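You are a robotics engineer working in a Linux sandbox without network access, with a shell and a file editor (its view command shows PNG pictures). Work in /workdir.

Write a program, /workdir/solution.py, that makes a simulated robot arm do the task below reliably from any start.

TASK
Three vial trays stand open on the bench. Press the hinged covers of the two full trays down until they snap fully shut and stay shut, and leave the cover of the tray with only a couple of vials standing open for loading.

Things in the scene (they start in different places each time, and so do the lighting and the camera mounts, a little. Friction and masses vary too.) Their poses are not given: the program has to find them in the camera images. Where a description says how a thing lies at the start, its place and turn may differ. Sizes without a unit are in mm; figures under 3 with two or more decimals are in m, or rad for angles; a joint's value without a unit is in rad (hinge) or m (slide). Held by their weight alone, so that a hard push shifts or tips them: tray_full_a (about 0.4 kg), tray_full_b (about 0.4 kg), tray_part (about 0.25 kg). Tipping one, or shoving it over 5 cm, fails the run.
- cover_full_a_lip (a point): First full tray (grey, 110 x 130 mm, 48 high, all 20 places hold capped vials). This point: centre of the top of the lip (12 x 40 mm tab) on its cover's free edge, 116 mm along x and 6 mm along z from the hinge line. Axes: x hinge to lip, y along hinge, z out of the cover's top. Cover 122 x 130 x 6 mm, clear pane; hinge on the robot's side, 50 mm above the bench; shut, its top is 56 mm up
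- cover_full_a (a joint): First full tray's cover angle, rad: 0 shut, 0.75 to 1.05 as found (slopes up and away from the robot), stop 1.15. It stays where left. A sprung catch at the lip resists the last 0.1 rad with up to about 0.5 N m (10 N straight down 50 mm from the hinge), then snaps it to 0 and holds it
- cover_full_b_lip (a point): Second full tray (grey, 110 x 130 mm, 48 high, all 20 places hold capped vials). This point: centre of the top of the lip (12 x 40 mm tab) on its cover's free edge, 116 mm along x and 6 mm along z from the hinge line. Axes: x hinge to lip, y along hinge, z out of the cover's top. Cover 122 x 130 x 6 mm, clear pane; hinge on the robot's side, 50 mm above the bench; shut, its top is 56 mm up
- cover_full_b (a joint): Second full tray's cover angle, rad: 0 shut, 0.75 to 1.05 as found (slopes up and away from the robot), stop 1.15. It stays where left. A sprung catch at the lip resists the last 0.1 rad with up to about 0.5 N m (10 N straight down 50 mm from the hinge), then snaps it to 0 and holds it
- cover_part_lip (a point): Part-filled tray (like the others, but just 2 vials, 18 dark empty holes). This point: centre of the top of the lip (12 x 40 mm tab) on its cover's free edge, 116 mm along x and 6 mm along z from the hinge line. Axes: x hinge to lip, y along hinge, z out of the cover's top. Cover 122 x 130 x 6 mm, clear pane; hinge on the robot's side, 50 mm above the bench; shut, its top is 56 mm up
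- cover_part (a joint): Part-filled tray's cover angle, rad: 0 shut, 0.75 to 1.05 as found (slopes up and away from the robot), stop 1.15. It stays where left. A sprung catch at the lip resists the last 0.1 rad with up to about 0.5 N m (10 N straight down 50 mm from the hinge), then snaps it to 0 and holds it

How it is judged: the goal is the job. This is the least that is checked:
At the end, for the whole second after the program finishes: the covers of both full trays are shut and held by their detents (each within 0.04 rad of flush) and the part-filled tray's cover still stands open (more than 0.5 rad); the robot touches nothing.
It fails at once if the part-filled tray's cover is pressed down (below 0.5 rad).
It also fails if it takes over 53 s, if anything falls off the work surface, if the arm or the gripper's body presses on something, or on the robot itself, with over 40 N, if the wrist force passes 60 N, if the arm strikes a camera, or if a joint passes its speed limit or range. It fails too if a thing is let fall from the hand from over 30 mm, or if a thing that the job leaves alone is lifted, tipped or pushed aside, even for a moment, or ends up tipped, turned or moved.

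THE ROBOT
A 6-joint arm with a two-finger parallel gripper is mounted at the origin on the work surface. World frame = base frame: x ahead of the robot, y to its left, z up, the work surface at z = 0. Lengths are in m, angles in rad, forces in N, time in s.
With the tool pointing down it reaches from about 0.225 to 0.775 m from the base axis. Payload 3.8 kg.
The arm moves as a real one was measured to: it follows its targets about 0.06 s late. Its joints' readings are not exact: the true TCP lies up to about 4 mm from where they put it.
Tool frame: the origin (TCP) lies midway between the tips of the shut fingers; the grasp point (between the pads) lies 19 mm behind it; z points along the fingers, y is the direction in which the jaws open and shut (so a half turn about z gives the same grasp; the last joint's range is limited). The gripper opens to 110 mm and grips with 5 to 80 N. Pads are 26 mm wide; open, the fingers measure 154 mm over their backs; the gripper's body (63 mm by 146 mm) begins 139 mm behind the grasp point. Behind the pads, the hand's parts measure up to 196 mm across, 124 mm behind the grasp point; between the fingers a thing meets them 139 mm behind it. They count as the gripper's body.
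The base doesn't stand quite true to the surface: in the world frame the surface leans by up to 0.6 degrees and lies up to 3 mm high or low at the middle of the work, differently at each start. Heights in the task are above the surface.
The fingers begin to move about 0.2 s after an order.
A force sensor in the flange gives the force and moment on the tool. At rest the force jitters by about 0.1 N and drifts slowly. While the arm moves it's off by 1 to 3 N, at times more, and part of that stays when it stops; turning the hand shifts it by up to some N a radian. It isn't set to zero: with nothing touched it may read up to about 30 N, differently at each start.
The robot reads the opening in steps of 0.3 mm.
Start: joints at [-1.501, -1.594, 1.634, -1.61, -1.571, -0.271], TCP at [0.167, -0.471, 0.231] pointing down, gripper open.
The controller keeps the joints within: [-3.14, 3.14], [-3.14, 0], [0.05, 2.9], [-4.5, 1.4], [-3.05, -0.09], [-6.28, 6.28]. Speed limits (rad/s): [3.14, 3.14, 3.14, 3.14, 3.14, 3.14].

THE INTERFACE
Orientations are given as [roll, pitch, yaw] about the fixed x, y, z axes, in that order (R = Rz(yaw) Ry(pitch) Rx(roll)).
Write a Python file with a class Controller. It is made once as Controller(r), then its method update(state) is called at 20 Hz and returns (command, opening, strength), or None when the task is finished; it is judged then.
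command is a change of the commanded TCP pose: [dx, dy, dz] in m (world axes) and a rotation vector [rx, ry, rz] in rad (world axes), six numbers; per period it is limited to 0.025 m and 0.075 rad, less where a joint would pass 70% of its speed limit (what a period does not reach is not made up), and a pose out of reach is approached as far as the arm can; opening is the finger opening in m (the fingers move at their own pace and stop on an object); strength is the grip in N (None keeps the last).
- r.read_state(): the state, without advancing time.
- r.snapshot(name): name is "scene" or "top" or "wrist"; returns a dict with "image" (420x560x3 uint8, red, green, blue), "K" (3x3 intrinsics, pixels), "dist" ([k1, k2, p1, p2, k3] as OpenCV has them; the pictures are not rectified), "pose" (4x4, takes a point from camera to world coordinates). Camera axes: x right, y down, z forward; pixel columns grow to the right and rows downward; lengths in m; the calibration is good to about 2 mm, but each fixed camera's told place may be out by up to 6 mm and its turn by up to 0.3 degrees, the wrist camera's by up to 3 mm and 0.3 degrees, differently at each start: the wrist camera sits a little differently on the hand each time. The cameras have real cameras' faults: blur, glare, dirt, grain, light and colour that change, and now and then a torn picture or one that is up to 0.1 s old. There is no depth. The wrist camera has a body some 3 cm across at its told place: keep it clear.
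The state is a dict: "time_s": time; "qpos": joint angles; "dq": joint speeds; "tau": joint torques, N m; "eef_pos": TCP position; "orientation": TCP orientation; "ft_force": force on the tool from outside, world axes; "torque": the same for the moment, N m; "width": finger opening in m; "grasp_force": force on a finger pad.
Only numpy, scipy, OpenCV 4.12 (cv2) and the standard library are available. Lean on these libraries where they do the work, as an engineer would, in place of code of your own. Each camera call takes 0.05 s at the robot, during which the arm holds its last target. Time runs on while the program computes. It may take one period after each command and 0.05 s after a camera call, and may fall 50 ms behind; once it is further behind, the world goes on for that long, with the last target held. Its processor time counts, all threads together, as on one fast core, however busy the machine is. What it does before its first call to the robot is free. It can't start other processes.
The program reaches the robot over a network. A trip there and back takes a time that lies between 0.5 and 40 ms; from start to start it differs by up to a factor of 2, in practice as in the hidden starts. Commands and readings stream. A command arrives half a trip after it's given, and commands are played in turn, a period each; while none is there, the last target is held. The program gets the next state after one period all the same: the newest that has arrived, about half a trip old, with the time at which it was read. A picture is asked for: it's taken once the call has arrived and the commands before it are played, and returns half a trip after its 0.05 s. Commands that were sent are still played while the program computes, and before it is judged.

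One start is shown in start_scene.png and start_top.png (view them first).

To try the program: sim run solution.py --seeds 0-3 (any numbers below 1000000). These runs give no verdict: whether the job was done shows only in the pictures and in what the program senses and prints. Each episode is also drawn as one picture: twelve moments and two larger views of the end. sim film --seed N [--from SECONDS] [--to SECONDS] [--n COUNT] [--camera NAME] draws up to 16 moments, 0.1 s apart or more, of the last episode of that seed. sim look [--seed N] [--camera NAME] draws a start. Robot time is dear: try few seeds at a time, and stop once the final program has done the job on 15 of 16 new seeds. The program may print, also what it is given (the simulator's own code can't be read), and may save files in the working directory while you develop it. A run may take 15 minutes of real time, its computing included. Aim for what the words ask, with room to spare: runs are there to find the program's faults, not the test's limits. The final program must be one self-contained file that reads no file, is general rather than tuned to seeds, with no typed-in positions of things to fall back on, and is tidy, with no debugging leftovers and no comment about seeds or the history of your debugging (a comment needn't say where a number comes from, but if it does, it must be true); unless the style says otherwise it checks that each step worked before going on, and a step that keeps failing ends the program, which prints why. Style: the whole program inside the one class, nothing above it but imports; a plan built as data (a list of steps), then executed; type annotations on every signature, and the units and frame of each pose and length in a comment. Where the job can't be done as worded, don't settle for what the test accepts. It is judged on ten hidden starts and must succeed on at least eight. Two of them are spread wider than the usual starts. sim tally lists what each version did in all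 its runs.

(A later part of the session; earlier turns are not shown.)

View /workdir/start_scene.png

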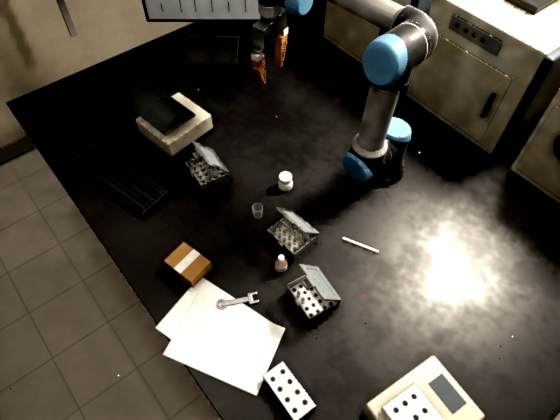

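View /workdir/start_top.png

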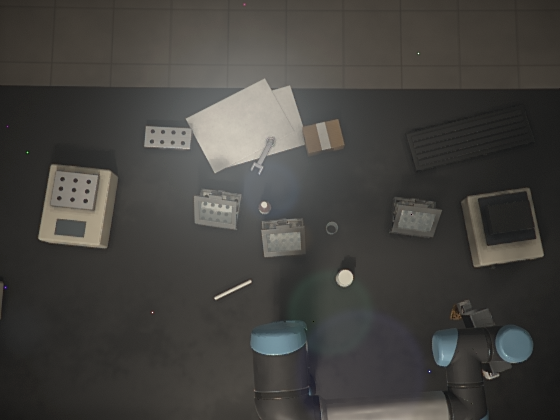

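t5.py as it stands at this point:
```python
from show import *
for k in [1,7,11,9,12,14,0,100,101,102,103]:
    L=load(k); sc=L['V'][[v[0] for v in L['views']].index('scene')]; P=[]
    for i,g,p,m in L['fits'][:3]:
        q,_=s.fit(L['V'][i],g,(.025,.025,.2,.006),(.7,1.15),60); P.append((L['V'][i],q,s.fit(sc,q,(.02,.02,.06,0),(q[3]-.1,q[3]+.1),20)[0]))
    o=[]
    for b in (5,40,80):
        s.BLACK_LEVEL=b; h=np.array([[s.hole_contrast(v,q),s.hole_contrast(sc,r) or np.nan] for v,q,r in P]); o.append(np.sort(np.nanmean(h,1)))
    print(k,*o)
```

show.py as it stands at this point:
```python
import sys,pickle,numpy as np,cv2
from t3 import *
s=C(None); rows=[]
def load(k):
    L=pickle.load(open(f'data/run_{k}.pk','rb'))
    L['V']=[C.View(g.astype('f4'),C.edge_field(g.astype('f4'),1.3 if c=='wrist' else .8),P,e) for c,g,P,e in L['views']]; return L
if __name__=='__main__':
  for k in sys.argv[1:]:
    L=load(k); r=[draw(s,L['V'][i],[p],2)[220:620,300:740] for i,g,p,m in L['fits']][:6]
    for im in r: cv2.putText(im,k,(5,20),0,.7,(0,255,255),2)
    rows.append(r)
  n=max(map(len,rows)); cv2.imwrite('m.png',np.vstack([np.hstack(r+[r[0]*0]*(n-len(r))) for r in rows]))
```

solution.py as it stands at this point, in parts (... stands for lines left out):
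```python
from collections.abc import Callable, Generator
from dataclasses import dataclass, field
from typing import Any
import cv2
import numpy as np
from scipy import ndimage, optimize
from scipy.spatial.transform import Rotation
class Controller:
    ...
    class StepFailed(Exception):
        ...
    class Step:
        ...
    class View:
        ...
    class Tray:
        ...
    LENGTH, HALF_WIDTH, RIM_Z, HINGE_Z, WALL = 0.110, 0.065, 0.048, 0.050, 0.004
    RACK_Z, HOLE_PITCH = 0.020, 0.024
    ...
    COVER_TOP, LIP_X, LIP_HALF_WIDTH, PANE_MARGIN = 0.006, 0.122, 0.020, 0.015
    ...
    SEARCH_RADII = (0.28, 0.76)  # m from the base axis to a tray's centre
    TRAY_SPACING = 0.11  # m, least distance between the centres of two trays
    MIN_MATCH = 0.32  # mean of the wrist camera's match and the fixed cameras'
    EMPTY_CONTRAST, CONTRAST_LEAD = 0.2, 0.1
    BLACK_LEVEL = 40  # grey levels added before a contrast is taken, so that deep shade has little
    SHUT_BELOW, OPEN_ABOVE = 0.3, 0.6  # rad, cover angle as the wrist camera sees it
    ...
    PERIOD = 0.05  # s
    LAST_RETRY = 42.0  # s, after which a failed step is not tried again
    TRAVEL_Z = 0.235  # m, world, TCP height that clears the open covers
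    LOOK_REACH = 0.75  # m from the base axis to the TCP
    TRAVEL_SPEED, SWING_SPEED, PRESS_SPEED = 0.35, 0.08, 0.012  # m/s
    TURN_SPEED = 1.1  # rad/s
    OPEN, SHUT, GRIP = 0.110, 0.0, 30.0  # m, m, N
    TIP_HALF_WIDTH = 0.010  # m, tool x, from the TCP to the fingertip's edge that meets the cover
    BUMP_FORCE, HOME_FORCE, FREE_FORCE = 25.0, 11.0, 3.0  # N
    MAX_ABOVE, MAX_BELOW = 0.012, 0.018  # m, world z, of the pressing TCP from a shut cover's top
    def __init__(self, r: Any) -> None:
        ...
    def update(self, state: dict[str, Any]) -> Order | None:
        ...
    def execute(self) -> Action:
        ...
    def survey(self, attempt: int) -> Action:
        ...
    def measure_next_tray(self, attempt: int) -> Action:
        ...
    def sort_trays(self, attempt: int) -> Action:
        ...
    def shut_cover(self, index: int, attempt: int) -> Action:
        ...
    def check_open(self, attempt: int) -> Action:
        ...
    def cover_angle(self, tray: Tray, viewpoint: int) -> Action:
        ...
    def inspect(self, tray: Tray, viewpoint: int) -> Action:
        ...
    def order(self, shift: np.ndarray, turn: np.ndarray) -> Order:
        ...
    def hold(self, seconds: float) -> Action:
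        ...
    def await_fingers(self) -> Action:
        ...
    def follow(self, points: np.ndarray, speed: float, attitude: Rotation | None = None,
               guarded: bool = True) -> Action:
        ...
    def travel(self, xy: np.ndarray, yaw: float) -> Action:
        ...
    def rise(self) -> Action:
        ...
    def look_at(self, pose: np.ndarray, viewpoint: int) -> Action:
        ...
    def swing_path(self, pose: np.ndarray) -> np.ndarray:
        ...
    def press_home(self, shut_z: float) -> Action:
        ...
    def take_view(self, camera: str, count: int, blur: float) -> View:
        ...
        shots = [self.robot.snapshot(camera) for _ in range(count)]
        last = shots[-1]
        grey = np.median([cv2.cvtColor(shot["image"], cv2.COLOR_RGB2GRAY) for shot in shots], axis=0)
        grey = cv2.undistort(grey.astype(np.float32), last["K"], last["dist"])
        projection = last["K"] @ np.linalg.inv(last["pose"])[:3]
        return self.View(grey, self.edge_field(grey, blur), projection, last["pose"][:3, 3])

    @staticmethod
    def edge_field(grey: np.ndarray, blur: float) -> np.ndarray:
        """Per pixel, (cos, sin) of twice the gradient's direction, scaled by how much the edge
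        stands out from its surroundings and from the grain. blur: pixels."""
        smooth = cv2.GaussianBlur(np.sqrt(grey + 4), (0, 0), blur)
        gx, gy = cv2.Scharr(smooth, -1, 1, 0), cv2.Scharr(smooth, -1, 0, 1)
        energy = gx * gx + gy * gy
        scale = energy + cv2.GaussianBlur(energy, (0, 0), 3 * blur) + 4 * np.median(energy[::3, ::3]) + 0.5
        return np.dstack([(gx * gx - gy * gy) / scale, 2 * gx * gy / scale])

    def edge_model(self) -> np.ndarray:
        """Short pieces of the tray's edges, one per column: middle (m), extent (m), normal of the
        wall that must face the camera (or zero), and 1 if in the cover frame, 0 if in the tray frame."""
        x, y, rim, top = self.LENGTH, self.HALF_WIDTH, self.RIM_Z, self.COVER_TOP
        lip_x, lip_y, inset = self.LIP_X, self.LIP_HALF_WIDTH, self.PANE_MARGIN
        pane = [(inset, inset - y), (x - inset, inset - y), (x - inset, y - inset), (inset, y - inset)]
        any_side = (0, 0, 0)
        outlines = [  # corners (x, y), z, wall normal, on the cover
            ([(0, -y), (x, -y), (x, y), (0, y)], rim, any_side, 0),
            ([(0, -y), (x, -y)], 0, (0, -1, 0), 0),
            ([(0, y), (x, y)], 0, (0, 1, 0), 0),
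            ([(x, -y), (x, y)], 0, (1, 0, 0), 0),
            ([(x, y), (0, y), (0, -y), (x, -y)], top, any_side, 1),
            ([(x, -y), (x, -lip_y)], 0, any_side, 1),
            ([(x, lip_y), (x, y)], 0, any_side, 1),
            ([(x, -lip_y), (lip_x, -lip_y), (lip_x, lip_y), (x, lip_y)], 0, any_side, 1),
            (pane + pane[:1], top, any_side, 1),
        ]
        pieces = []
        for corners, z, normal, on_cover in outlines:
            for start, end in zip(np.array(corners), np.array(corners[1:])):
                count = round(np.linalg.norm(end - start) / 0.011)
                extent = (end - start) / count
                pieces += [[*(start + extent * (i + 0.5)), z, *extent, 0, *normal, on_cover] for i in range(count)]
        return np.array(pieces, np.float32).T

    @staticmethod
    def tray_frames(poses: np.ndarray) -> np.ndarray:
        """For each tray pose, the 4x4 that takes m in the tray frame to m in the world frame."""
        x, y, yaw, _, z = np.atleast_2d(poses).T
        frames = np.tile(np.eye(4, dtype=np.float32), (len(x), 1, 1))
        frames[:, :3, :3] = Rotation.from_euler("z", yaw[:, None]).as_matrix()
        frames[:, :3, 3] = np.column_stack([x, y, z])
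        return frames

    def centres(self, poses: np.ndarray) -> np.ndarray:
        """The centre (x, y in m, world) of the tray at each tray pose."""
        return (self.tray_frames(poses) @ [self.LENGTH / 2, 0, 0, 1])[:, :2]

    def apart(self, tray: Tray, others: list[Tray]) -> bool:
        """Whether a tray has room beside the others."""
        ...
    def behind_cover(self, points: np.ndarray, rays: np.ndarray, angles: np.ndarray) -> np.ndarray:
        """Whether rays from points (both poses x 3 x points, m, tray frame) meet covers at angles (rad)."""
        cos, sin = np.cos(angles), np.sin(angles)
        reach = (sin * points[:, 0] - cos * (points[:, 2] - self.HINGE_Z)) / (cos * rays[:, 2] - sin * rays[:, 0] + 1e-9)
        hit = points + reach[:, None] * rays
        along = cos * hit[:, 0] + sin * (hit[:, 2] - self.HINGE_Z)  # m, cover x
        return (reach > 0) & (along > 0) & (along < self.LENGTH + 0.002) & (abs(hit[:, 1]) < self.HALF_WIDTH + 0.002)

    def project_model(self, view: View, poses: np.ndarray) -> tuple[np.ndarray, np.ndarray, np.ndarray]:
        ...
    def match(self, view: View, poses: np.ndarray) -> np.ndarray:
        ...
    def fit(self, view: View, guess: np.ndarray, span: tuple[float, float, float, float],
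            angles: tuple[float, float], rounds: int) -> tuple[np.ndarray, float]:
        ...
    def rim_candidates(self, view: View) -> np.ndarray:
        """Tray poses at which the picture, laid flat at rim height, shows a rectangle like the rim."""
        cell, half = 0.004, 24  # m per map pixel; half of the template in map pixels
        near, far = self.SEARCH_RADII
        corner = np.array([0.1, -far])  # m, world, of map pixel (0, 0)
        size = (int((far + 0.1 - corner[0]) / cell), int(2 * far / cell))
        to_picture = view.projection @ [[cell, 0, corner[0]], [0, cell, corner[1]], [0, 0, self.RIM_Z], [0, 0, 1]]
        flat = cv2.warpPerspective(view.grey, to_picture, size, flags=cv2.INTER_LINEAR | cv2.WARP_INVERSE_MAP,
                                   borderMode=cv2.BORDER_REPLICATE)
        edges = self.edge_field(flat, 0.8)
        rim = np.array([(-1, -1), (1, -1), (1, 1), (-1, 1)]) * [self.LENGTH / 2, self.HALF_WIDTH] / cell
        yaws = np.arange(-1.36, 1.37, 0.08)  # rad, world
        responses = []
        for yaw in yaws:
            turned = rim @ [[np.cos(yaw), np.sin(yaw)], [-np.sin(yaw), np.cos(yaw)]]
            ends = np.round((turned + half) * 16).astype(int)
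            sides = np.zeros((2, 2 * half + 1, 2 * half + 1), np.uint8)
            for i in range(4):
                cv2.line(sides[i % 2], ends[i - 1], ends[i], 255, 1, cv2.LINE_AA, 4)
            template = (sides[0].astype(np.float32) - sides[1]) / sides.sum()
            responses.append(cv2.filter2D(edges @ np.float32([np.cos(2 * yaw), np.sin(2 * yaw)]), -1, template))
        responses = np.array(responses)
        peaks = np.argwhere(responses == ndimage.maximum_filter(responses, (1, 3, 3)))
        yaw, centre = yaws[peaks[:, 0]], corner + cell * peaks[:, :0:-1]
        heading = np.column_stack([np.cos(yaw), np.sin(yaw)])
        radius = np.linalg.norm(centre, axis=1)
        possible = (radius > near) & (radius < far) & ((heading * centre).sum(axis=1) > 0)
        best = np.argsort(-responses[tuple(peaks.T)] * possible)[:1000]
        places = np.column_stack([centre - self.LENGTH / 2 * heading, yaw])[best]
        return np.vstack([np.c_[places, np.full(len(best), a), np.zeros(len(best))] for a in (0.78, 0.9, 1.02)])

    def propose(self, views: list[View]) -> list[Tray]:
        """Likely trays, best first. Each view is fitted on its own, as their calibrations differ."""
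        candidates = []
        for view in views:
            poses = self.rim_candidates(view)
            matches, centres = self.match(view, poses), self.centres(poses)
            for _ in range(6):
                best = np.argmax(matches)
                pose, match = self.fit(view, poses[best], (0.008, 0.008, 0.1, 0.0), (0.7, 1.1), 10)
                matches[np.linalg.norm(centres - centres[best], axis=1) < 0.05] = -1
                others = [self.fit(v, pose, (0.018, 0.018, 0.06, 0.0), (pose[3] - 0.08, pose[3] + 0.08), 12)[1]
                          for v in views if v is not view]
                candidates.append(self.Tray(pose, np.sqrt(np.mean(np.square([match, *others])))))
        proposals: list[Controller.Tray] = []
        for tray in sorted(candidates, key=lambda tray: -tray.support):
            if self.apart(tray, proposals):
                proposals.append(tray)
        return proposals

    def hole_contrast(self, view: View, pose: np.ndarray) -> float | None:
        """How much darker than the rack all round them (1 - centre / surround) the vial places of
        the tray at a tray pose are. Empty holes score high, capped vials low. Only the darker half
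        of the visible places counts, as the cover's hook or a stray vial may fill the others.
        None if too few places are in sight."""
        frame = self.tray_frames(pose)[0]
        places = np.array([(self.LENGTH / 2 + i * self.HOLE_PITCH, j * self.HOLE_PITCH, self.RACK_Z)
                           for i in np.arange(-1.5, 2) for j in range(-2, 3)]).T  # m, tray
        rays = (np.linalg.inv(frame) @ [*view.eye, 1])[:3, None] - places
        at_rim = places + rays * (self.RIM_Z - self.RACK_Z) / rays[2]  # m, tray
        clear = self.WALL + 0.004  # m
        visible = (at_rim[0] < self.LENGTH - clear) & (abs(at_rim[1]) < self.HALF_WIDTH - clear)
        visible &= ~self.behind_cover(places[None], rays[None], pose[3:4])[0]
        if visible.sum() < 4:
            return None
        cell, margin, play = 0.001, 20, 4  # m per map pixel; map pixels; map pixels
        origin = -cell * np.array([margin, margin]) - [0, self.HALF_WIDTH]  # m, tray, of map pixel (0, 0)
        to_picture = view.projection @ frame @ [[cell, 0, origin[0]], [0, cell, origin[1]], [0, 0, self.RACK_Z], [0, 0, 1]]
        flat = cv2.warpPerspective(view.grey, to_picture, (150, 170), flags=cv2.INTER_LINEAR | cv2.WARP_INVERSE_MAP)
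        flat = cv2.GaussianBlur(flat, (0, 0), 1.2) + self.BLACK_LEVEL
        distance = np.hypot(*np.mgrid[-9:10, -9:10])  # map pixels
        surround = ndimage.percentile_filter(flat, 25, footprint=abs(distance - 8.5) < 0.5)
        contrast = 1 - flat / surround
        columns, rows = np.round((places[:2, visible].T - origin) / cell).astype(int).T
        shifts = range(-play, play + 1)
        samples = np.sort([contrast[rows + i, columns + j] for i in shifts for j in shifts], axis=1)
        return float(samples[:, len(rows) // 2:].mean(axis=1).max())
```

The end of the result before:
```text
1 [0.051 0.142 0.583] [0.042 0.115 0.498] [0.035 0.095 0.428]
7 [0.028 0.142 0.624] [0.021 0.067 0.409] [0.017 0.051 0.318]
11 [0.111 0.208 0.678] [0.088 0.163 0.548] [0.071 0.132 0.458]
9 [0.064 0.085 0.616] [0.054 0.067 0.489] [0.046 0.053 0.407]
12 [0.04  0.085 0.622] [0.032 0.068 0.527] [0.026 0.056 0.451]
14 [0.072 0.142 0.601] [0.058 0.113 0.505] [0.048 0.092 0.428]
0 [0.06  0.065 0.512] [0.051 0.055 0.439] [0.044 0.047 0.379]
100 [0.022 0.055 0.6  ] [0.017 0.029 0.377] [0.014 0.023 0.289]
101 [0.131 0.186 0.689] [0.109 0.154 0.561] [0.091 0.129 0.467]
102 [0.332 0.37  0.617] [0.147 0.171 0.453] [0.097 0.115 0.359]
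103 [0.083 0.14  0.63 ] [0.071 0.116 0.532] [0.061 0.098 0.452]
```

```bash
cd /workdir; python3 - <<'E'
import pickle,numpy as np
for k in [1,7,11,9,12,14,0,100,101,102,103]:
    a=np.array(pickle.load(open(f'data/run_{k}.pk','rb'))['st']); low=np.flatnonzero(a[:,3]<0.075); o=[]
    for g in np.split(low,np.flatnonzero(np.diff(low)>1)+1):
        b=a[g]; e=np.argmin(b[:,3]); f=b[:e+1,6]-np.median(b[:8,6]); z=b[:e+1,3]-b[e,3]
        p=np.argmax(f*(z>0.004)); d=p+np.argmin(f[p:]); o.append('catch %.1fN @%.1fmm -> %.1fN @%.1fmm -> stop %.1fN'%(f[p],z[p]*1e3,f[d],z[d]*1e3,f.max()))
    print(k,' | '.join(o))
E
awk 'length>120{print FILENAME": "FNR}' solution.py; sed -n 1,290p solution.py
```

```text
1 catch 4.1N @8.5mm -> -1.6N @2.6mm -> stop 11.3N | catch 4.4N @7.1mm -> -0.7N @2.7mm -> stop 12.5N
7 catch 3.6N @8.5mm -> -1.3N @2.7mm -> stop 11.5N | catch 5.0N @8.3mm -> -1.8N @3.1mm -> stop 12.7N
11 catch 4.3N @8.0mm -> 0.1N @3.5mm -> stop 15.1N | catch 4.9N @7.9mm -> -0.7N @3.3mm -> stop 13.9N
9 catch 3.9N @7.9mm -> -0.9N @3.2mm -> stop 13.6N | catch 4.5N @8.4mm -> -0.8N @4.0mm -> stop 12.2N
12 catch 4.0N @9.1mm -> -1.3N @3.4mm -> stop 13.9N | catch 4.2N @7.3mm -> -0.5N @3.3mm -> stop 12.1N
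14 catch 5.3N @8.0mm -> -0.6N @2.7mm -> stop 13.0N | catch 5.0N @7.5mm -> 0.0N @3.1mm -> stop 12.5N
0 catch 4.4N @7.5mm -> -1.2N @2.8mm -> stop 13.4N | catch 4.4N @6.7mm -> -0.3N @3.2mm -> stop 11.9N
100 catch 4.6N @8.3mm -> -0.7N @3.2mm -> stop 14.0N | catch 4.9N @7.2mm -> -0.7N @3.2mm -> stop 14.1N
101 catch 4.9N @8.4mm -> -1.4N @3.3mm -> stop 13.3N | catch 3.8N @7.3mm -> -0.8N @3.3mm -> stop 13.5N
102 catch 5.0N @7.8mm -> -0.0N @3.2mm -> stop 13.5N | catch 4.3N @7.7mm -> -1.1N @2.9mm -> stop 13.3N
103 catch 5.4N @7.9mm -> -0.2N @3.4mm -> stop 14.3N | catch 4.9N @8.1mm -> -0.6N @3.0mm -> stop 14.2N
solution.py: 354
solution.py: 465
from collections.abc import Callable, Generator
from dataclasses import dataclass, field
from typing import Any

import cv2
import numpy as np
from scipy import ndimage, optimize
from scipy.spatial.transform import Rotation


class Controller:
    """Shuts the covers of the two full vial trays and leaves the part-filled tray open.

    The fixed cameras propose trays by matching an edge model. The wrist camera measures each
    one and looks for empty holes. The shut fingers swing a cover down and press it home by force.

    Units: m, rad, N, s. Frames:
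      world  the robot's base frame.
      tray   origin on the bench under the middle of the hinge, x towards the lip, z up.
      cover  origin in the middle of the hinge line, x towards the lip, z out of the cover's top.
    A "tray pose" is [x, y (m, world, of the tray frame), yaw (rad, world), cover angle (rad),
    z (m, world, of the tray frame)].
    """

    Order = tuple[np.ndarray, float, float | None]  # TCP change (m, rad, world), opening m, grip N
    Action = Generator[Order, None, Any]

    class StepFailed(Exception):
        """A step's own check did not pass."""

    @dataclass
    class Step:
        name: str
        action: Callable[..., "Controller.Action"]  # called with args, then the attempt number
        args: tuple = ()
        attempts: int = 3

    @dataclass
    class View:
        grey: np.ndarray  # picture without lens distortion
        edges: np.ndarray  # see edge_field
        projection: np.ndarray  # 3x4, m in the world frame to pixels
        eye: np.ndarray  # camera centre, m, world

    @dataclass
    class Tray:
        pose: np.ndarray  # tray pose
        support: float  # its match in the fixed cameras
        holes: list[float] = field(default_factory=list)  # hole contrast in each view into it

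    # The tray, m, tray frame.
    LENGTH, HALF_WIDTH, RIM_Z, HINGE_Z, WALL = 0.110, 0.065, 0.048, 0.050, 0.004
    RACK_Z, HOLE_PITCH = 0.020, 0.024
    # The cover, m, cover frame.
    COVER_TOP, LIP_X, LIP_HALF_WIDTH, PANE_MARGIN = 0.006, 0.122, 0.020, 0.015

    # Perception. Match scores and contrasts have no unit.
    SEARCH_RADII = (0.28, 0.76)  # m from the base axis to a tray's centre
    TRAY_SPACING = 0.11  # m, least distance between the centres of two trays
    MIN_MATCH = 0.32  # mean of the wrist camera's match and the fixed cameras'
    EMPTY_CONTRAST, CONTRAST_LEAD = 0.2, 0.1
    BLACK_LEVEL = 40  # grey levels added before a contrast is taken, so that deep shade has little
    SHUT_BELOW, OPEN_ABOVE = 0.3, 0.6  # rad, cover angle as the wrist camera sees it

    # Motion.
    PERIOD = 0.05  # s
    LAST_RETRY = 42.0  # s, after which a failed step is not tried again
    TRAVEL_Z = 0.235  # m, world, TCP height that clears the open covers
    LOOK_REACH = 0.75  # m from the base axis to the TCP
    TRAVEL_SPEED, SWING_SPEED, PRESS_SPEED = 0.35, 0.08, 0.012  # m/s
    TURN_SPEED = 1.1  # rad/s
    OPEN, SHUT, GRIP = 0.110, 0.0, 30.0  # m, m, N
    TIP_HALF_WIDTH = 0.010  # m, tool x, from the TCP to the fingertip's edge that meets the cover
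    BUMP_FORCE, HOME_FORCE, FREE_FORCE = 25.0, 11.0, 3.0  # N
    MAX_ABOVE, MAX_BELOW = 0.012, 0.018  # m, world z, of the pressing TCP from a shut cover's top

    def __init__(self, r: Any) -> None:
        cv2.setNumThreads(1)
        self.robot = r
        self.model = self.edge_model()
        self.state: dict[str, Any] = {}
        self.opening = self.OPEN
        self.scene: Controller.View | None = None
        self.proposals: list[Controller.Tray] = []  # not yet seen from close by
        self.trays: list[Controller.Tray] = []  # once sorted: full, full, part-filled
        self.plan = [
            self.Step("survey the bench", self.survey),
            *(self.Step(f"measure tray {i + 1}", self.measure_next_tray, attempts=5) for i in range(3)),
            self.Step("tell the full trays from the part-filled one", self.sort_trays),
            *(self.Step(f"shut full tray {i + 1}", self.shut_cover, (i,)) for i in range(2)),
            self.Step("see the part-filled tray standing open", self.check_open),
        ]
        self.orders = self.execute()

    def update(self, state: dict[str, Any]) -> Order | None:
        self.state = state
        return next(self.orders, None)

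    # ------------------------------------------------------------------ the plan

    def execute(self) -> Action:
        """Runs the plan. A failed step is tried again; one that keeps failing ends the program."""
        for step in self.plan:
            for attempt in range(step.attempts):
                try:
                    yield from step.action(*step.args, attempt)
                    break
                except self.StepFailed as why:
                    print(f"{step.name}: {why}")
                    yield from self.rise()
                    if attempt + 1 == step.attempts or self.state["time_s"] > self.LAST_RETRY:
                        print(f"Stopped: could not {step.name}.")
                        return
        print("Done: both full trays are shut; the part-filled tray stands open.")

    def survey(self, attempt: int) -> Action:
        """Proposes trays from the fixed cameras."""
        yield from self.hold(0.1)
        self.scene = self.take_view("scene", 4, 0.8)
        self.proposals = self.propose([self.take_view("top", 4, 0.8), self.scene])
        if len(self.proposals) < 3:
            raise self.StepFailed("fewer than three things look like trays")
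        self.proposals[:3] = sorted(self.proposals[:3], key=lambda tray: tray.pose[1])

    def measure_next_tray(self, attempt: int) -> Action:
        """Confirms the next proposal with the wrist camera, from a second viewpoint if need be,
        and adds what the scene camera saw of its holes."""
        self.proposals = [p for p in self.proposals if self.apart(p, self.trays)]
        if not self.proposals:
            raise self.StepFailed("nothing else looks like a tray")
        tray = self.proposals.pop(0)
        try:
            yield from self.inspect(tray, 0)
        except self.StepFailed:
            yield from self.inspect(tray, 1)
        angles = (tray.pose[3] - 0.1, tray.pose[3] + 0.1)  # rad
        scene_pose, _ = self.fit(self.scene, tray.pose, (0.02, 0.02, 0.06, 0.0), angles, 20)
        contrast = self.hole_contrast(self.scene, scene_pose)
        if contrast is not None:
            tray.holes.append(contrast)
        self.trays.append(tray)

    def sort_trays(self, attempt: int) -> Action:
        """Picks the two full trays, provided that exactly one tray shows empty holes."""
        if attempt:
            for tray in self.trays:
                yield from self.inspect(tray, attempt)
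        *full, part = sorted(self.trays, key=lambda tray: np.mean(tray.holes))
        contrasts = np.array([np.mean(tray.holes) for tray in (*full, part)])
        if contrasts[2] < self.EMPTY_CONTRAST or contrasts[2] - contrasts[1] < self.CONTRAST_LEAD:
            raise self.StepFailed(f"no tray stands out by its empty holes: {contrasts.round(2)}")
        full.sort(key=lambda tray: np.linalg.norm(tray.pose[:2] - self.state["eef_pos"][:2]))
        self.trays = [*full, part]

    def shut_cover(self, index: int, attempt: int) -> Action:
        """Swings a full tray's cover down, presses it home and checks that it stays shut."""
        tray = self.trays[index]
        path = self.swing_path(tray.pose)
        self.opening = self.SHUT
        yield from self.travel(path[0, :2], tray.pose[2])
        yield from self.await_fingers()
        yield from self.follow(path[:1], self.TRAVEL_SPEED / 2)
        yield from self.follow(path[1:], self.SWING_SPEED)
        yield from self.press_home(self.HINGE_Z + self.COVER_TOP)
        yield from self.rise()
        angle = yield from self.cover_angle(tray, attempt)
        if angle > self.SHUT_BELOW:
            raise self.StepFailed(f"the cover is seen {angle:.2f} rad open")

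    def check_open(self, attempt: int) -> Action:
        """Checks that the part-filled tray's cover still stands open."""
        angle = yield from self.cover_angle(self.trays[2], attempt)
        if angle < self.OPEN_ABOVE:
            raise self.StepFailed(f"the cover is seen only {angle:.2f} rad open")

    def cover_angle(self, tray: Tray, viewpoint: int) -> Action:
        """Measures a known tray anew with the wrist camera and returns its cover angle (rad)."""
        view = yield from self.look_at(tray.pose, viewpoint)
        fits = [self.fit(view, tray.pose, (0.012, 0.012, 0.1, 0.006), angles, 40) for angles in ((0, 0.5), (0.5, 1.15))]
        tray.pose, _ = max(fits, key=lambda fit: fit[1])
        return tray.pose[3]

    def inspect(self, tray: Tray, viewpoint: int) -> Action:
        """Measures an open tray's pose and the contrast of its holes with the wrist camera."""
        view = yield from self.look_at(tray.pose, viewpoint)
        pose, match = self.fit(view, tray.pose, (0.025, 0.025, 0.2, 0.006), (0.7, 1.15), 60)
        if (match + tray.support) / 2 < self.MIN_MATCH:
            raise self.StepFailed(f"no tray seen at {tray.pose[:2].round(2)} (match {match:.2f})")
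        contrast = self.hole_contrast(view, pose)
        if contrast is None:
            raise self.StepFailed("too few vial places are in sight")
        tray.pose = pose
        tray.holes.append(contrast)

    # ------------------------------------------------------------------ motion

    def order(self, shift: np.ndarray, turn: np.ndarray) -> Order:
        """shift: m, world; turn: rotation vector, rad, world."""
        return np.r_[shift, turn], self.opening, self.GRIP

    def hold(self, seconds: float) -> Action:
        for _ in range(round(seconds / self.PERIOD)):
            yield self.order(np.zeros(3), np.zeros(3))

    def await_fingers(self) -> Action:
        for _ in range(round(3.0 / self.PERIOD)):
            if abs(self.state["width"] - self.opening) < 0.004:
                return
            yield from self.hold(self.PERIOD)
        raise self.StepFailed(f"the fingers stopped {self.state['width']:.3f} m apart")

    def follow(self, points: np.ndarray, speed: float, attitude: Rotation | None = None,
               guarded: bool = True) -> Action:
        """Moves the TCP from rest to rest through points (m, world) at up to speed (m/s)."""
        self.state = self.robot.read_state()
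        path = np.vstack([self.state["eef_pos"], points])
        along = np.r_[0, np.cumsum(np.linalg.norm(np.diff(path, axis=0), axis=1))]  # m
        turn = np.zeros(3)  # rad, world
        if attitude is not None:
            turn = (attitude * Rotation.from_euler("xyz", self.state["orientation"]).inv()).as_rotvec()
        duration = np.pi / 2 * max(along[-1] / speed, np.linalg.norm(turn) / self.TURN_SPEED, 0.2)
        share = (1 - np.cos(np.linspace(0, np.pi, int(duration / self.PERIOD) + 2))) / 2
        targets = np.column_stack([np.interp(share * along[-1], along, axis) for axis in path.T])
        tare = self.state["ft_force"].copy()
        for shift, part in zip(np.diff(targets, axis=0), np.diff(share)):
            if guarded and np.linalg.norm(self.state["ft_force"] - tare) > self.BUMP_FORCE:
                yield from self.hold(0.15)
                raise self.StepFailed("the hand bumped into something")
            yield self.order(shift, turn * part)
        yield from self.hold(0.2)

    def travel(self, xy: np.ndarray, yaw: float) -> Action:
        """Takes the TCP over xy (m, world), pointing down, the jaws along the hinge of a tray
        turned by yaw (rad, world) and the wrist camera on the side of its lip."""
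        goal = np.r_[xy, self.TRAVEL_Z]
        for _ in range(2):
            yield from self.follow(goal, self.TRAVEL_SPEED, Rotation.from_euler("xyz", [np.pi, 0, np.pi + yaw]))
            if np.linalg.norm(self.state["eef_pos"] - goal) < 0.005:
                return
        raise self.StepFailed(f"the arm did not reach {goal.round(3)}")

    def rise(self) -> Action:
        """Lifts the hand to the travel height."""
        if self.state["eef_pos"][2] < self.TRAVEL_Z - 0.01:
            yield from self.follow(np.r_[self.state["eef_pos"][:2], self.TRAVEL_Z], self.TRAVEL_SPEED, guarded=False)

    def look_at(self, pose: np.ndarray, viewpoint: int) -> Action:
        """Returns a wrist view, between the open fingers, of the tray at a tray pose."""
        ahead, turn = ((0.10, 0.0), (0.125, 0.3), (0.08, -0.3))[viewpoint]  # m, tray x; rad
        xy = (self.tray_frames(pose)[0] @ [ahead, 0, 0, 1])[:2]  # m, world
        self.opening = self.OPEN
        yield from self.travel(xy * min(1.0, self.LOOK_REACH / np.linalg.norm(xy)), pose[2] + turn)
        yield from self.await_fingers()
        yield from self.hold(0.1)
        return self.take_view("wrist", 3, 1.3)

    def swing_path(self, pose: np.ndarray) -> np.ndarray:
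        """TCP points (m, world) that swing a cover from beyond its stop to just above its catch.

        The fingertip creeps towards the hinge, so friction turns the push down into the bench.
        """
        angle = np.linspace(1.2, 0.27, 12)  # rad
        radius = np.linspace(0.098, 0.086, 12)  # m, cover x
        x = radius * np.cos(angle) - self.COVER_TOP * np.sin(angle) - self.TIP_HALF_WIDTH
        z = radius * np.sin(angle) + self.COVER_TOP * np.cos(angle) + self.HINGE_Z
        return (self.tray_frames(pose)[0] @ [x, 0 * x, z, np.ones_like(x)])[:3].T

    def press_home(self, shut_z: float) -> Action:
        """Presses down harder than the catch can resist, then checks that the cover lies at
        shut_z (m, world) and does not spring back after the fingers."""
        tare = self.state["ft_force"][2]
        down = np.array([0, 0, -self.PRESS_SPEED * self.PERIOD])  # m, world
        while self.state["ft_force"][2] - tare < self.HOME_FORCE:
            if self.state["eef_pos"][2] < shut_z - self.MAX_BELOW:
                raise self.StepFailed("the fingers met no cover")
            yield self.order(down, np.zeros(3))
        stop_z = self.state["eef_pos"][2]
        for _ in range(4):
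            yield self.order(-2.5 * down, np.zeros(3))
        yield from self.hold(0.25)
        if stop_z > shut_z + self.MAX_ABOVE:
            raise self.StepFailed(f"the cover stopped {stop_z - shut_z:.3f} m too high")
        if self.state["ft_force"][2] - tare > self.FREE_FORCE:
            raise self.StepFailed("the cover sprang back")

    # ------------------------------------------------------------------ perception

    def take_view(self, camera: str, count: int, blur: float) -> View:
        """The median of count pictures, which removes grain and torn frames. blur: pixels."""
        shots = [self.robot.snapshot(camera) for _ in range(count)]
```

```bash
cd /workdir; python3 - <<'E'
s=open('solution.py').read()
def rep(a,b):
    global s
    assert s.count(a)==1,a
    s=s.replace(a,b)
rep('''        reach = (sin * points[:, 0] - cos * (points[:, 2] - self.HINGE_Z)) / (cos * rays[:, 2] - sin * rays[:, 0] + 1e-9)
''','''        depth = sin * points[:, 0] - cos * (points[:, 2] - self.HINGE_Z)  # m below the cover's plane
        reach = depth / (cos * rays[:, 2] - sin * rays[:, 0] + 1e-9)
''')
rep('''        to_picture = view.projection @ frame @ [[cell, 0, origin[0]], [0, cell, origin[1]], [0, 0, self.RACK_Z], [0, 0, 1]]
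        flat = cv2.warpPerspective(view.grey, to_picture, (150, 170), flags=cv2.INTER_LINEAR | cv2.WARP_INVERSE_MAP)
''','''        flat = self.lay_flat(view, frame, (*origin, self.RACK_Z), cell, (150, 170))
''')
rep('''        to_picture = view.projection @ [[cell, 0, corner[0]], [0, cell, corner[1]], [0, 0, self.RIM_Z], [0, 0, 1]]
        flat = cv2.warpPerspective(view.grey, to_picture, size, flags=cv2.INTER_LINEAR | cv2.WARP_INVERSE_MAP,
                                   borderMode=cv2.BORDER_REPLICATE)
        edges = self.edge_field(flat, 0.8)
''','''        edges = self.edge_field(self.lay_flat(view, np.eye(4), (*corner, self.RIM_Z), cell, size), 0.8)
''')
rep('''    def edge_model(self)''','''    @staticmethod
    def lay_flat(view: View, frame: np.ndarray, origin: tuple[float, float, float], cell: float,
                 size: tuple[int, int]) -> np.ndarray:
        """A map of a level plane, size (columns along x, rows along y) pixels of cell (m) each.
        Pixel (0, 0) lies at origin (m) in a frame, given as its 4x4 to the world frame."""
        to_plane = [[cell, 0, origin[0]], [0, cell, origin[1]], [0, 0, origin[2]], [0, 0, 1]]
        return cv2.warpPerspective(view.grey, view.projection @ frame @ to_plane, size,
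                                   flags=cv2.INTER_LINEAR | cv2.WARP_INVERSE_MAP, borderMode=cv2.BORDER_REPLICATE)

    def edge_model(self)''')
rep('''        fits = [self.fit(view, tray.pose, (0.012, 0.012, 0.1, 0.006), angles, 40) for angles in ((0, 0.5), (0.5, 1.15))]
''','''        span = (0.012, 0.012, 0.1, 0.006)  # m, m, rad, m, world
        fits = [self.fit(view, tray.pose, span, angles, 40) for angles in ((0, 0.5), (0.5, 1.15))]
''')
rep('''        pose, match = self.fit(view, tray.pose, (0.025, 0.025, 0.2, 0.006), (0.7, 1.15), 60)
''','''        span = (0.025, 0.025, 0.2, 0.006)  # m, m, rad, m, world
        pose, match = self.fit(view, tray.pose, span, (0.7, 1.15), 60)
''')
rep('''        scene_pose, _ = self.fit(self.scene, tray.pose, (0.02, 0.02, 0.06, 0.0), angles, 20)
''','''        span = (0.02, 0.02, 0.06, 0.0)  # m, m, rad, m, world
        scene_pose, _ = self.fit(self.scene, tray.pose, span, angles, 20)
''')
rep('''        candidates = []
''','''        own_span, other_span = (0.008, 0.008, 0.1, 0.0), (0.018, 0.018, 0.06, 0.0)  # m, m, rad, m, world
        candidates = []
''')
rep("poses[best], (0.008, 0.008, 0.1, 0.0),","poses[best], own_span,")
rep("pose, (0.018, 0.018, 0.06, 0.0),","pose, other_span,")
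rep("centres[best], axis=1) < 0.05] = -1","centres[best], axis=1) < self.LENGTH / 2] = -1")
rep("        z = radius * np.sin(angle) + self.COVER_TOP * np.cos(angle) + self.HINGE_Z\n","        z = radius * np.sin(angle) + self.COVER_TOP * np.cos(angle) + self.HINGE_Z  # m, tray\n")
rep("np.sin(angle) - self.TIP_HALF_WIDTH\n","np.sin(angle) - self.TIP_HALF_WIDTH  # m, tray\n")
rep("goal = np.r_[xy, self.TRAVEL_Z]\n","goal = np.r_[xy, self.TRAVEL_Z]  # m, world\n")
rep('''stop_z = self.state["eef_pos"][2]\n''','''stop_z = self.state["eef_pos"][2]  # m, world\n''')
rep("path = self.swing_path(tray.pose)\n","path = self.swing_path(tray.pose)  # m, world\n")
rep('''at up to speed (m/s)."""''','''at up to speed (m/s), turning
        it to attitude (world) on the way. A guarded move stops at an unexpected force."""''')
rep('''        print("Done: both full trays are shut; the part-filled tray stands open.")
''','''        angles = ", ".join(f"{tray.pose[3]:.2f}" for tray in self.trays)
        print(f"Done: both full trays are shut, the part-filled one is open (covers seen at {angles} rad).")
''')
rep("  # grey levels added before a contrast is taken, so that deep shade has little","  # grey levels added to a picture, so that deep shade shows little contrast")
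open('solution.py','w').write(s)
E
awk 'length>120{print FILENAME": "FNR}' solution.py; OMP_NUM_THREADS=1 python3 t5.py | tail -2; sim run solution.py --seeds 200-203
```

```text
102 [0.332 0.37  0.617] [0.147 0.171 0.453] [0.097 0.115 0.359]
103 [0.083 0.14  0.63 ] [0.071 0.116 0.532] [0.061 0.098 0.452]
seed 200: ran (28.09 s, 0.62 s of it while the program computed)
  peaks (forces smoothed over 0.04 s; joint_speed as a share of its limit): {'wrist_N': 15.24, 'joint_speed': 0.5}
  printed:
    Done: both full trays are shut, the part-filled one is open (covers seen at 0.08, 0.05, 0.80 rad).
seed 201: ran (31.45 s, 0.84 s of it while the program computed)
  peaks (forces smoothed over 0.04 s; joint_speed as a share of its limit): {'wrist_N': 16.23, 'joint_speed': 0.3}
  printed:
    Done: both full trays are shut, the part-filled one is open (covers seen at 0.08, 0.08, 0.79 rad).
seed 202: ran (32.45 s, 0.85 s of it while the program computed)
  peaks (forces smoothed over 0.04 s; joint_speed as a share of its limit): {'wrist_N': 16.19, 'joint_speed': 0.29}
  printed:
    Done: both full trays are shut, the part-filled one is open (covers seen at 0.04, 0.04, 0.89 rad).
seed 203: ran (30.48 s, 0.75 s of it while the program computed)
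  peaks (forces smoothed over 0.04 s; joint_speed as a share of its limit): {'wrist_N': 14.46, 'joint_speed': 0.29}
  printed:
    Done: both full trays are shut, the part-filled one is open (covers seen at 0.01, 0.07, 0.89 rad).
seed 200 drawn, picture: /workdir/pics/film_38_200.png
seed 201 drawn, picture: /workdir/pics/film_38_201.png
seed 202 drawn, picture: /workdir/pics/film_38_202.png
seed 203 drawn, picture: /workdir/pics/film_38_203.png
4 run
```

```bash
cd /workdir; sim run solution.py --seeds 204-209 | grep -v 'printed:'
```

```text
seed 204: ran (30.01 s, 0.93 s of it while the program computed)
  peaks (forces smoothed over 0.04 s; joint_speed as a share of its limit): {'wrist_N': 15.58, 'joint_speed': 0.29}
    Done: both full trays are shut, the part-filled one is open (covers seen at 0.05, 0.08, 0.94 rad).
seed 205: ran (30.42 s, 1.05 s of it while the program computed)
  peaks (forces smoothed over 0.04 s; joint_speed as a share of its limit): {'wrist_N': 15.21, 'joint_speed': 0.31}
    Done: both full trays are shut, the part-filled one is open (covers seen at 0.03, 0.07, 1.02 rad).
seed 206: ran (28.47 s, 0.88 s of it while the program computed)
  peaks (forces smoothed over 0.04 s; joint_speed as a share of its limit): {'wrist_N': 15.41, 'joint_speed': 0.46}
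    Done: both full trays are shut, the part-filled one is open (covers seen at 0.04, 0.07, 0.98 rad).
seed 207: ran (33.94 s, 1.24 s of it while the program computed)
  peaks (forces smoothed over 0.04 s; joint_speed as a share of its limit): {'wrist_N': 16.22, 'joint_speed': 0.3}
    Done: both full trays are shut, the part-filled one is open (covers seen at 0.03, 0.01, 0.85 rad).
seed 208: ran (33.03 s, 0.94 s of it while the program computed)
  peaks (forces smoothed over 0.04 s; joint_speed as a share of its limit): {'wrist_N': 15.43, 'joint_speed': 0.27}
    Done: both full trays are shut, the part-filled one is open (covers seen at 0.05, 0.08, 0.96 rad).
seed 209: ran (32.27 s, 1.02 s of it while the program computed)
  peaks (forces smoothed over 0.04 s; joint_speed as a share of its limit): {'wrist_N': 17.0, 'joint_speed': 0.31}
    Done: both full trays are shut, the part-filled one is open (covers seen at 0.06, 0.07, 0.90 rad).
seed 204 drawn, picture: /workdir/pics/film_44_204.png
seed 205 drawn, picture: /workdir/pics/film_44_205.png
seed 206 drawn, picture: /workdir/pics/film_44_206.png
seed 207 drawn, picture: /workdir/pics/film_44_207.png
seed 208 drawn, picture: /workdir/pics/film_44_208.png
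seed 209 drawn, picture: /workdir/pics/film_44_209.png
6 run
```

```bash
cd /workdir; sim run solution.py --seeds 210-215 | grep -v 'printed:'; python3 -c "
import cv2,glob,numpy as np
im=[]
for k in range(200,216):
    a=cv2.imread(glob.glob(f'pics/film_*_{k}.png')[0]); b=np.hstack([a[820:1020,200:370],a[790:990,720:1100]]).copy(); cv2.putText(b,str(k),(4,18),0,.6,(0,255,255),2); im.append(b)
cv2.imwrite('m.png',np.vstack([np.hstack(im[i:i+4]) for i in range(0,16,4)]))"; sim tally
```

View /workdir/m.png

```text
seed 210: ran (29.75 s, 1.05 s of it while the program computed)
  peaks (forces smoothed over 0.04 s; joint_speed as a share of its limit): {'wrist_N': 15.47, 'joint_speed': 0.3}
    Done: both full trays are shut, the part-filled one is open (covers seen at 0.02, 0.08, 0.77 rad).
seed 211: ran (29.45 s, 0.82 s of it while the program computed)
  peaks (forces smoothed over 0.04 s; joint_speed as a share of its limit): {'wrist_N': 15.93, 'joint_speed': 0.47}
    Done: both full trays are shut, the part-filled one is open (covers seen at 0.07, 0.06, 0.98 rad).
seed 212: ran (30.73 s, 0.8 s of it while the program computed)
  peaks (forces smoothed over 0.04 s; joint_speed as a share of its limit): {'wrist_N': 13.54, 'joint_speed': 0.28}
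    Done: both full trays are shut, the part-filled one is open (covers seen at 0.06, 0.05, 0.99 rad).
seed 213: ran (29.95 s, 0.79 s of it while the program computed)
  peaks (forces smoothed over 0.04 s; joint_speed as a share of its limit): {'wrist_N': 15.02, 'joint_speed': 0.48}
    Done: both full trays are shut, the part-filled one is open (covers seen at 0.03, 0.04, 1.04 rad).
seed 214: ran (29.41 s, 0.88 s of it while the program computed)
  peaks (forces smoothed over 0.04 s; joint_speed as a share of its limit): {'wrist_N': 14.83, 'joint_speed': 0.43}
    Done: both full trays are shut, the part-filled one is open (covers seen at 0.01, 0.00, 0.95 rad).
seed 215: ran (29.89 s, 0.96 s of it while the program computed)
  peaks (forces smoothed over 0.04 s; joint_speed as a share of its limit): {'wrist_N': 14.75, 'joint_speed': 0.37}
    Done: both full trays are shut, the part-filled one is open (covers seen at 0.05, 0.02, 0.99 rad).
seed 210 drawn, picture: /workdir/pics/film_50_210.png
seed 211 drawn, picture: /workdir/pics/film_50_211.png
seed 212 drawn, picture: /workdir/pics/film_50_212.png
seed 213 drawn, picture: /workdir/pics/film_50_213.png
seed 214 drawn, picture: /workdir/pics/film_50_214.png
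seed 215 drawn, picture: /workdir/pics/film_50_215.png
6 run
version 1, probe0.py: 1 runs, on seeds 1; peak wrist force 0 N, highest fall 0 mm, largest shift of a thing to be left alone 0 mm
version 2, probe1.py: 1 runs, on seeds 1; peak wrist force 3 N, highest fall 0 mm, largest shift of a thing to be left alone 0 mm
version 3, probe2.py: 20 runs, on seeds 0-19; peak wrist force 0 N, highest fall 0 mm, largest shift of a thing to be left alone 0 mm
version 4, dev.py: 1 runs, on seeds 1; peak wrist force 15 N, highest fall 0 mm, largest shift of a thing to be left alone 0 mm
version 5, dev.py: 6 runs, on seeds 0,7,9,11-12,14; peak wrist force 17 N, highest fall 0 mm, largest shift of a thing to be left alone 0 mm
version 6, dev.py: 5 runs, on seeds 0,100-103; peak wrist force 16 N, highest fall 0 mm, largest shift of a thing to be left alone 0 mm
version 7, solution.py as it stands: 16 runs, on seeds 200-215; peak wrist force 17 N, highest fall 0 mm, largest shift of a thing to be left alone 0 mm
```

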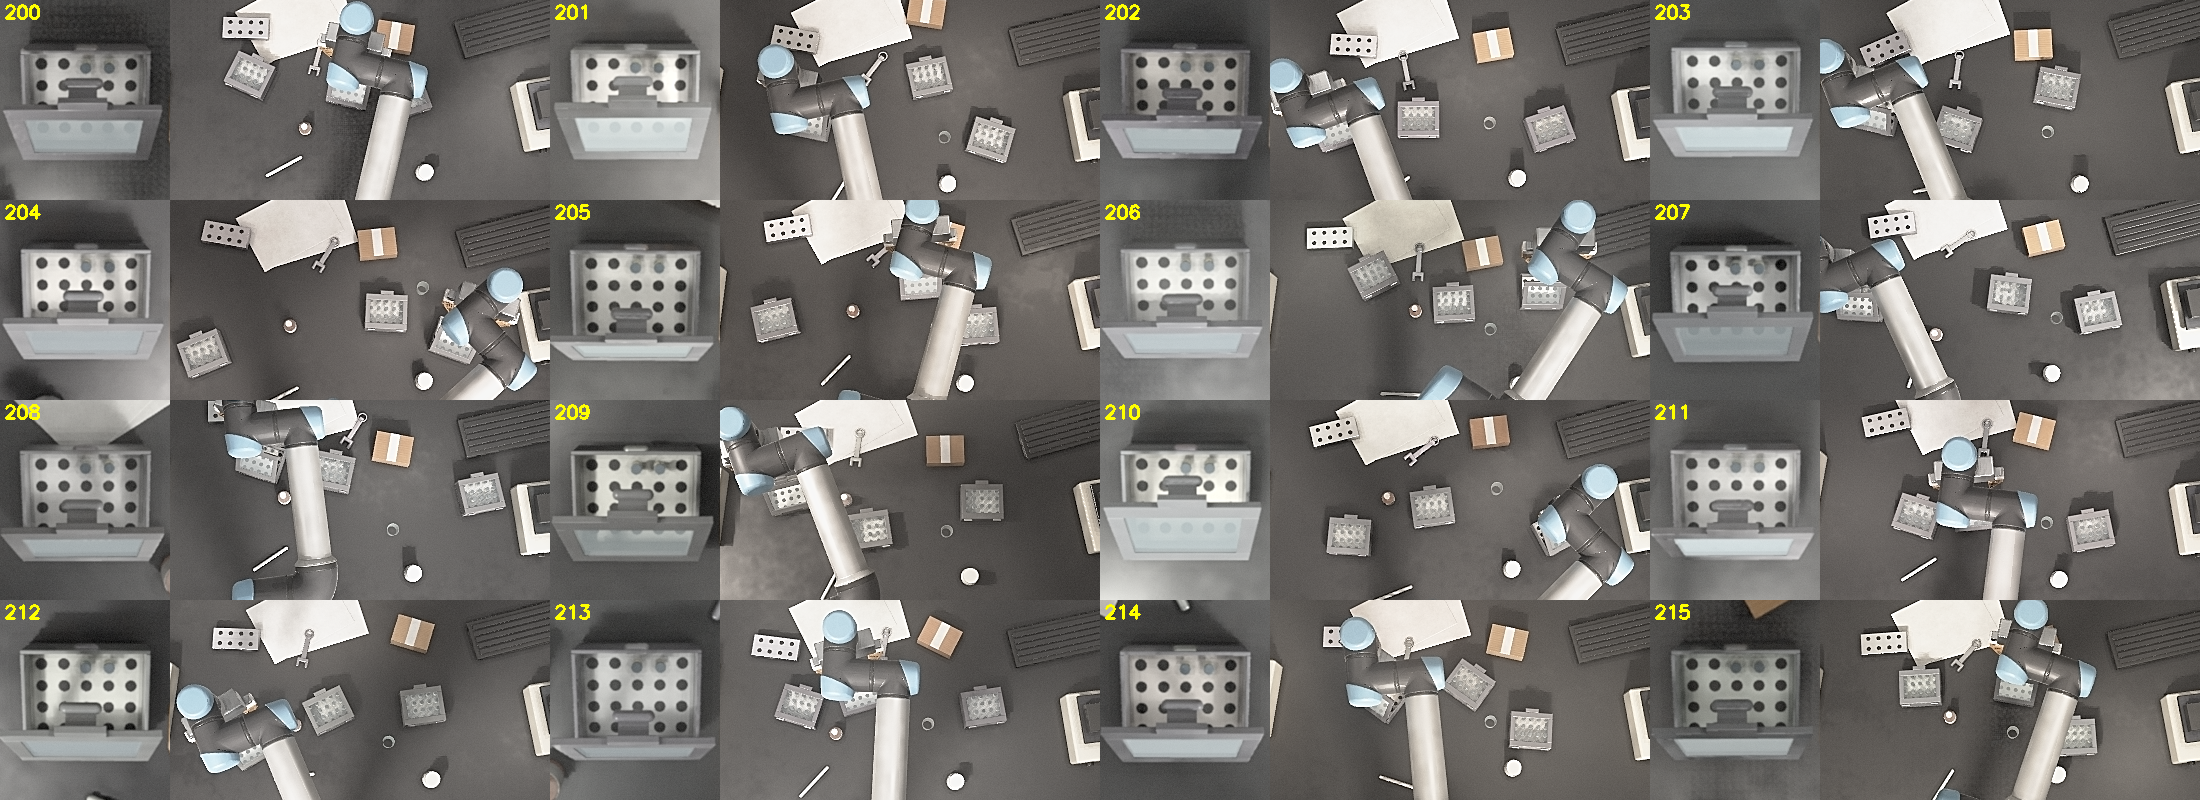

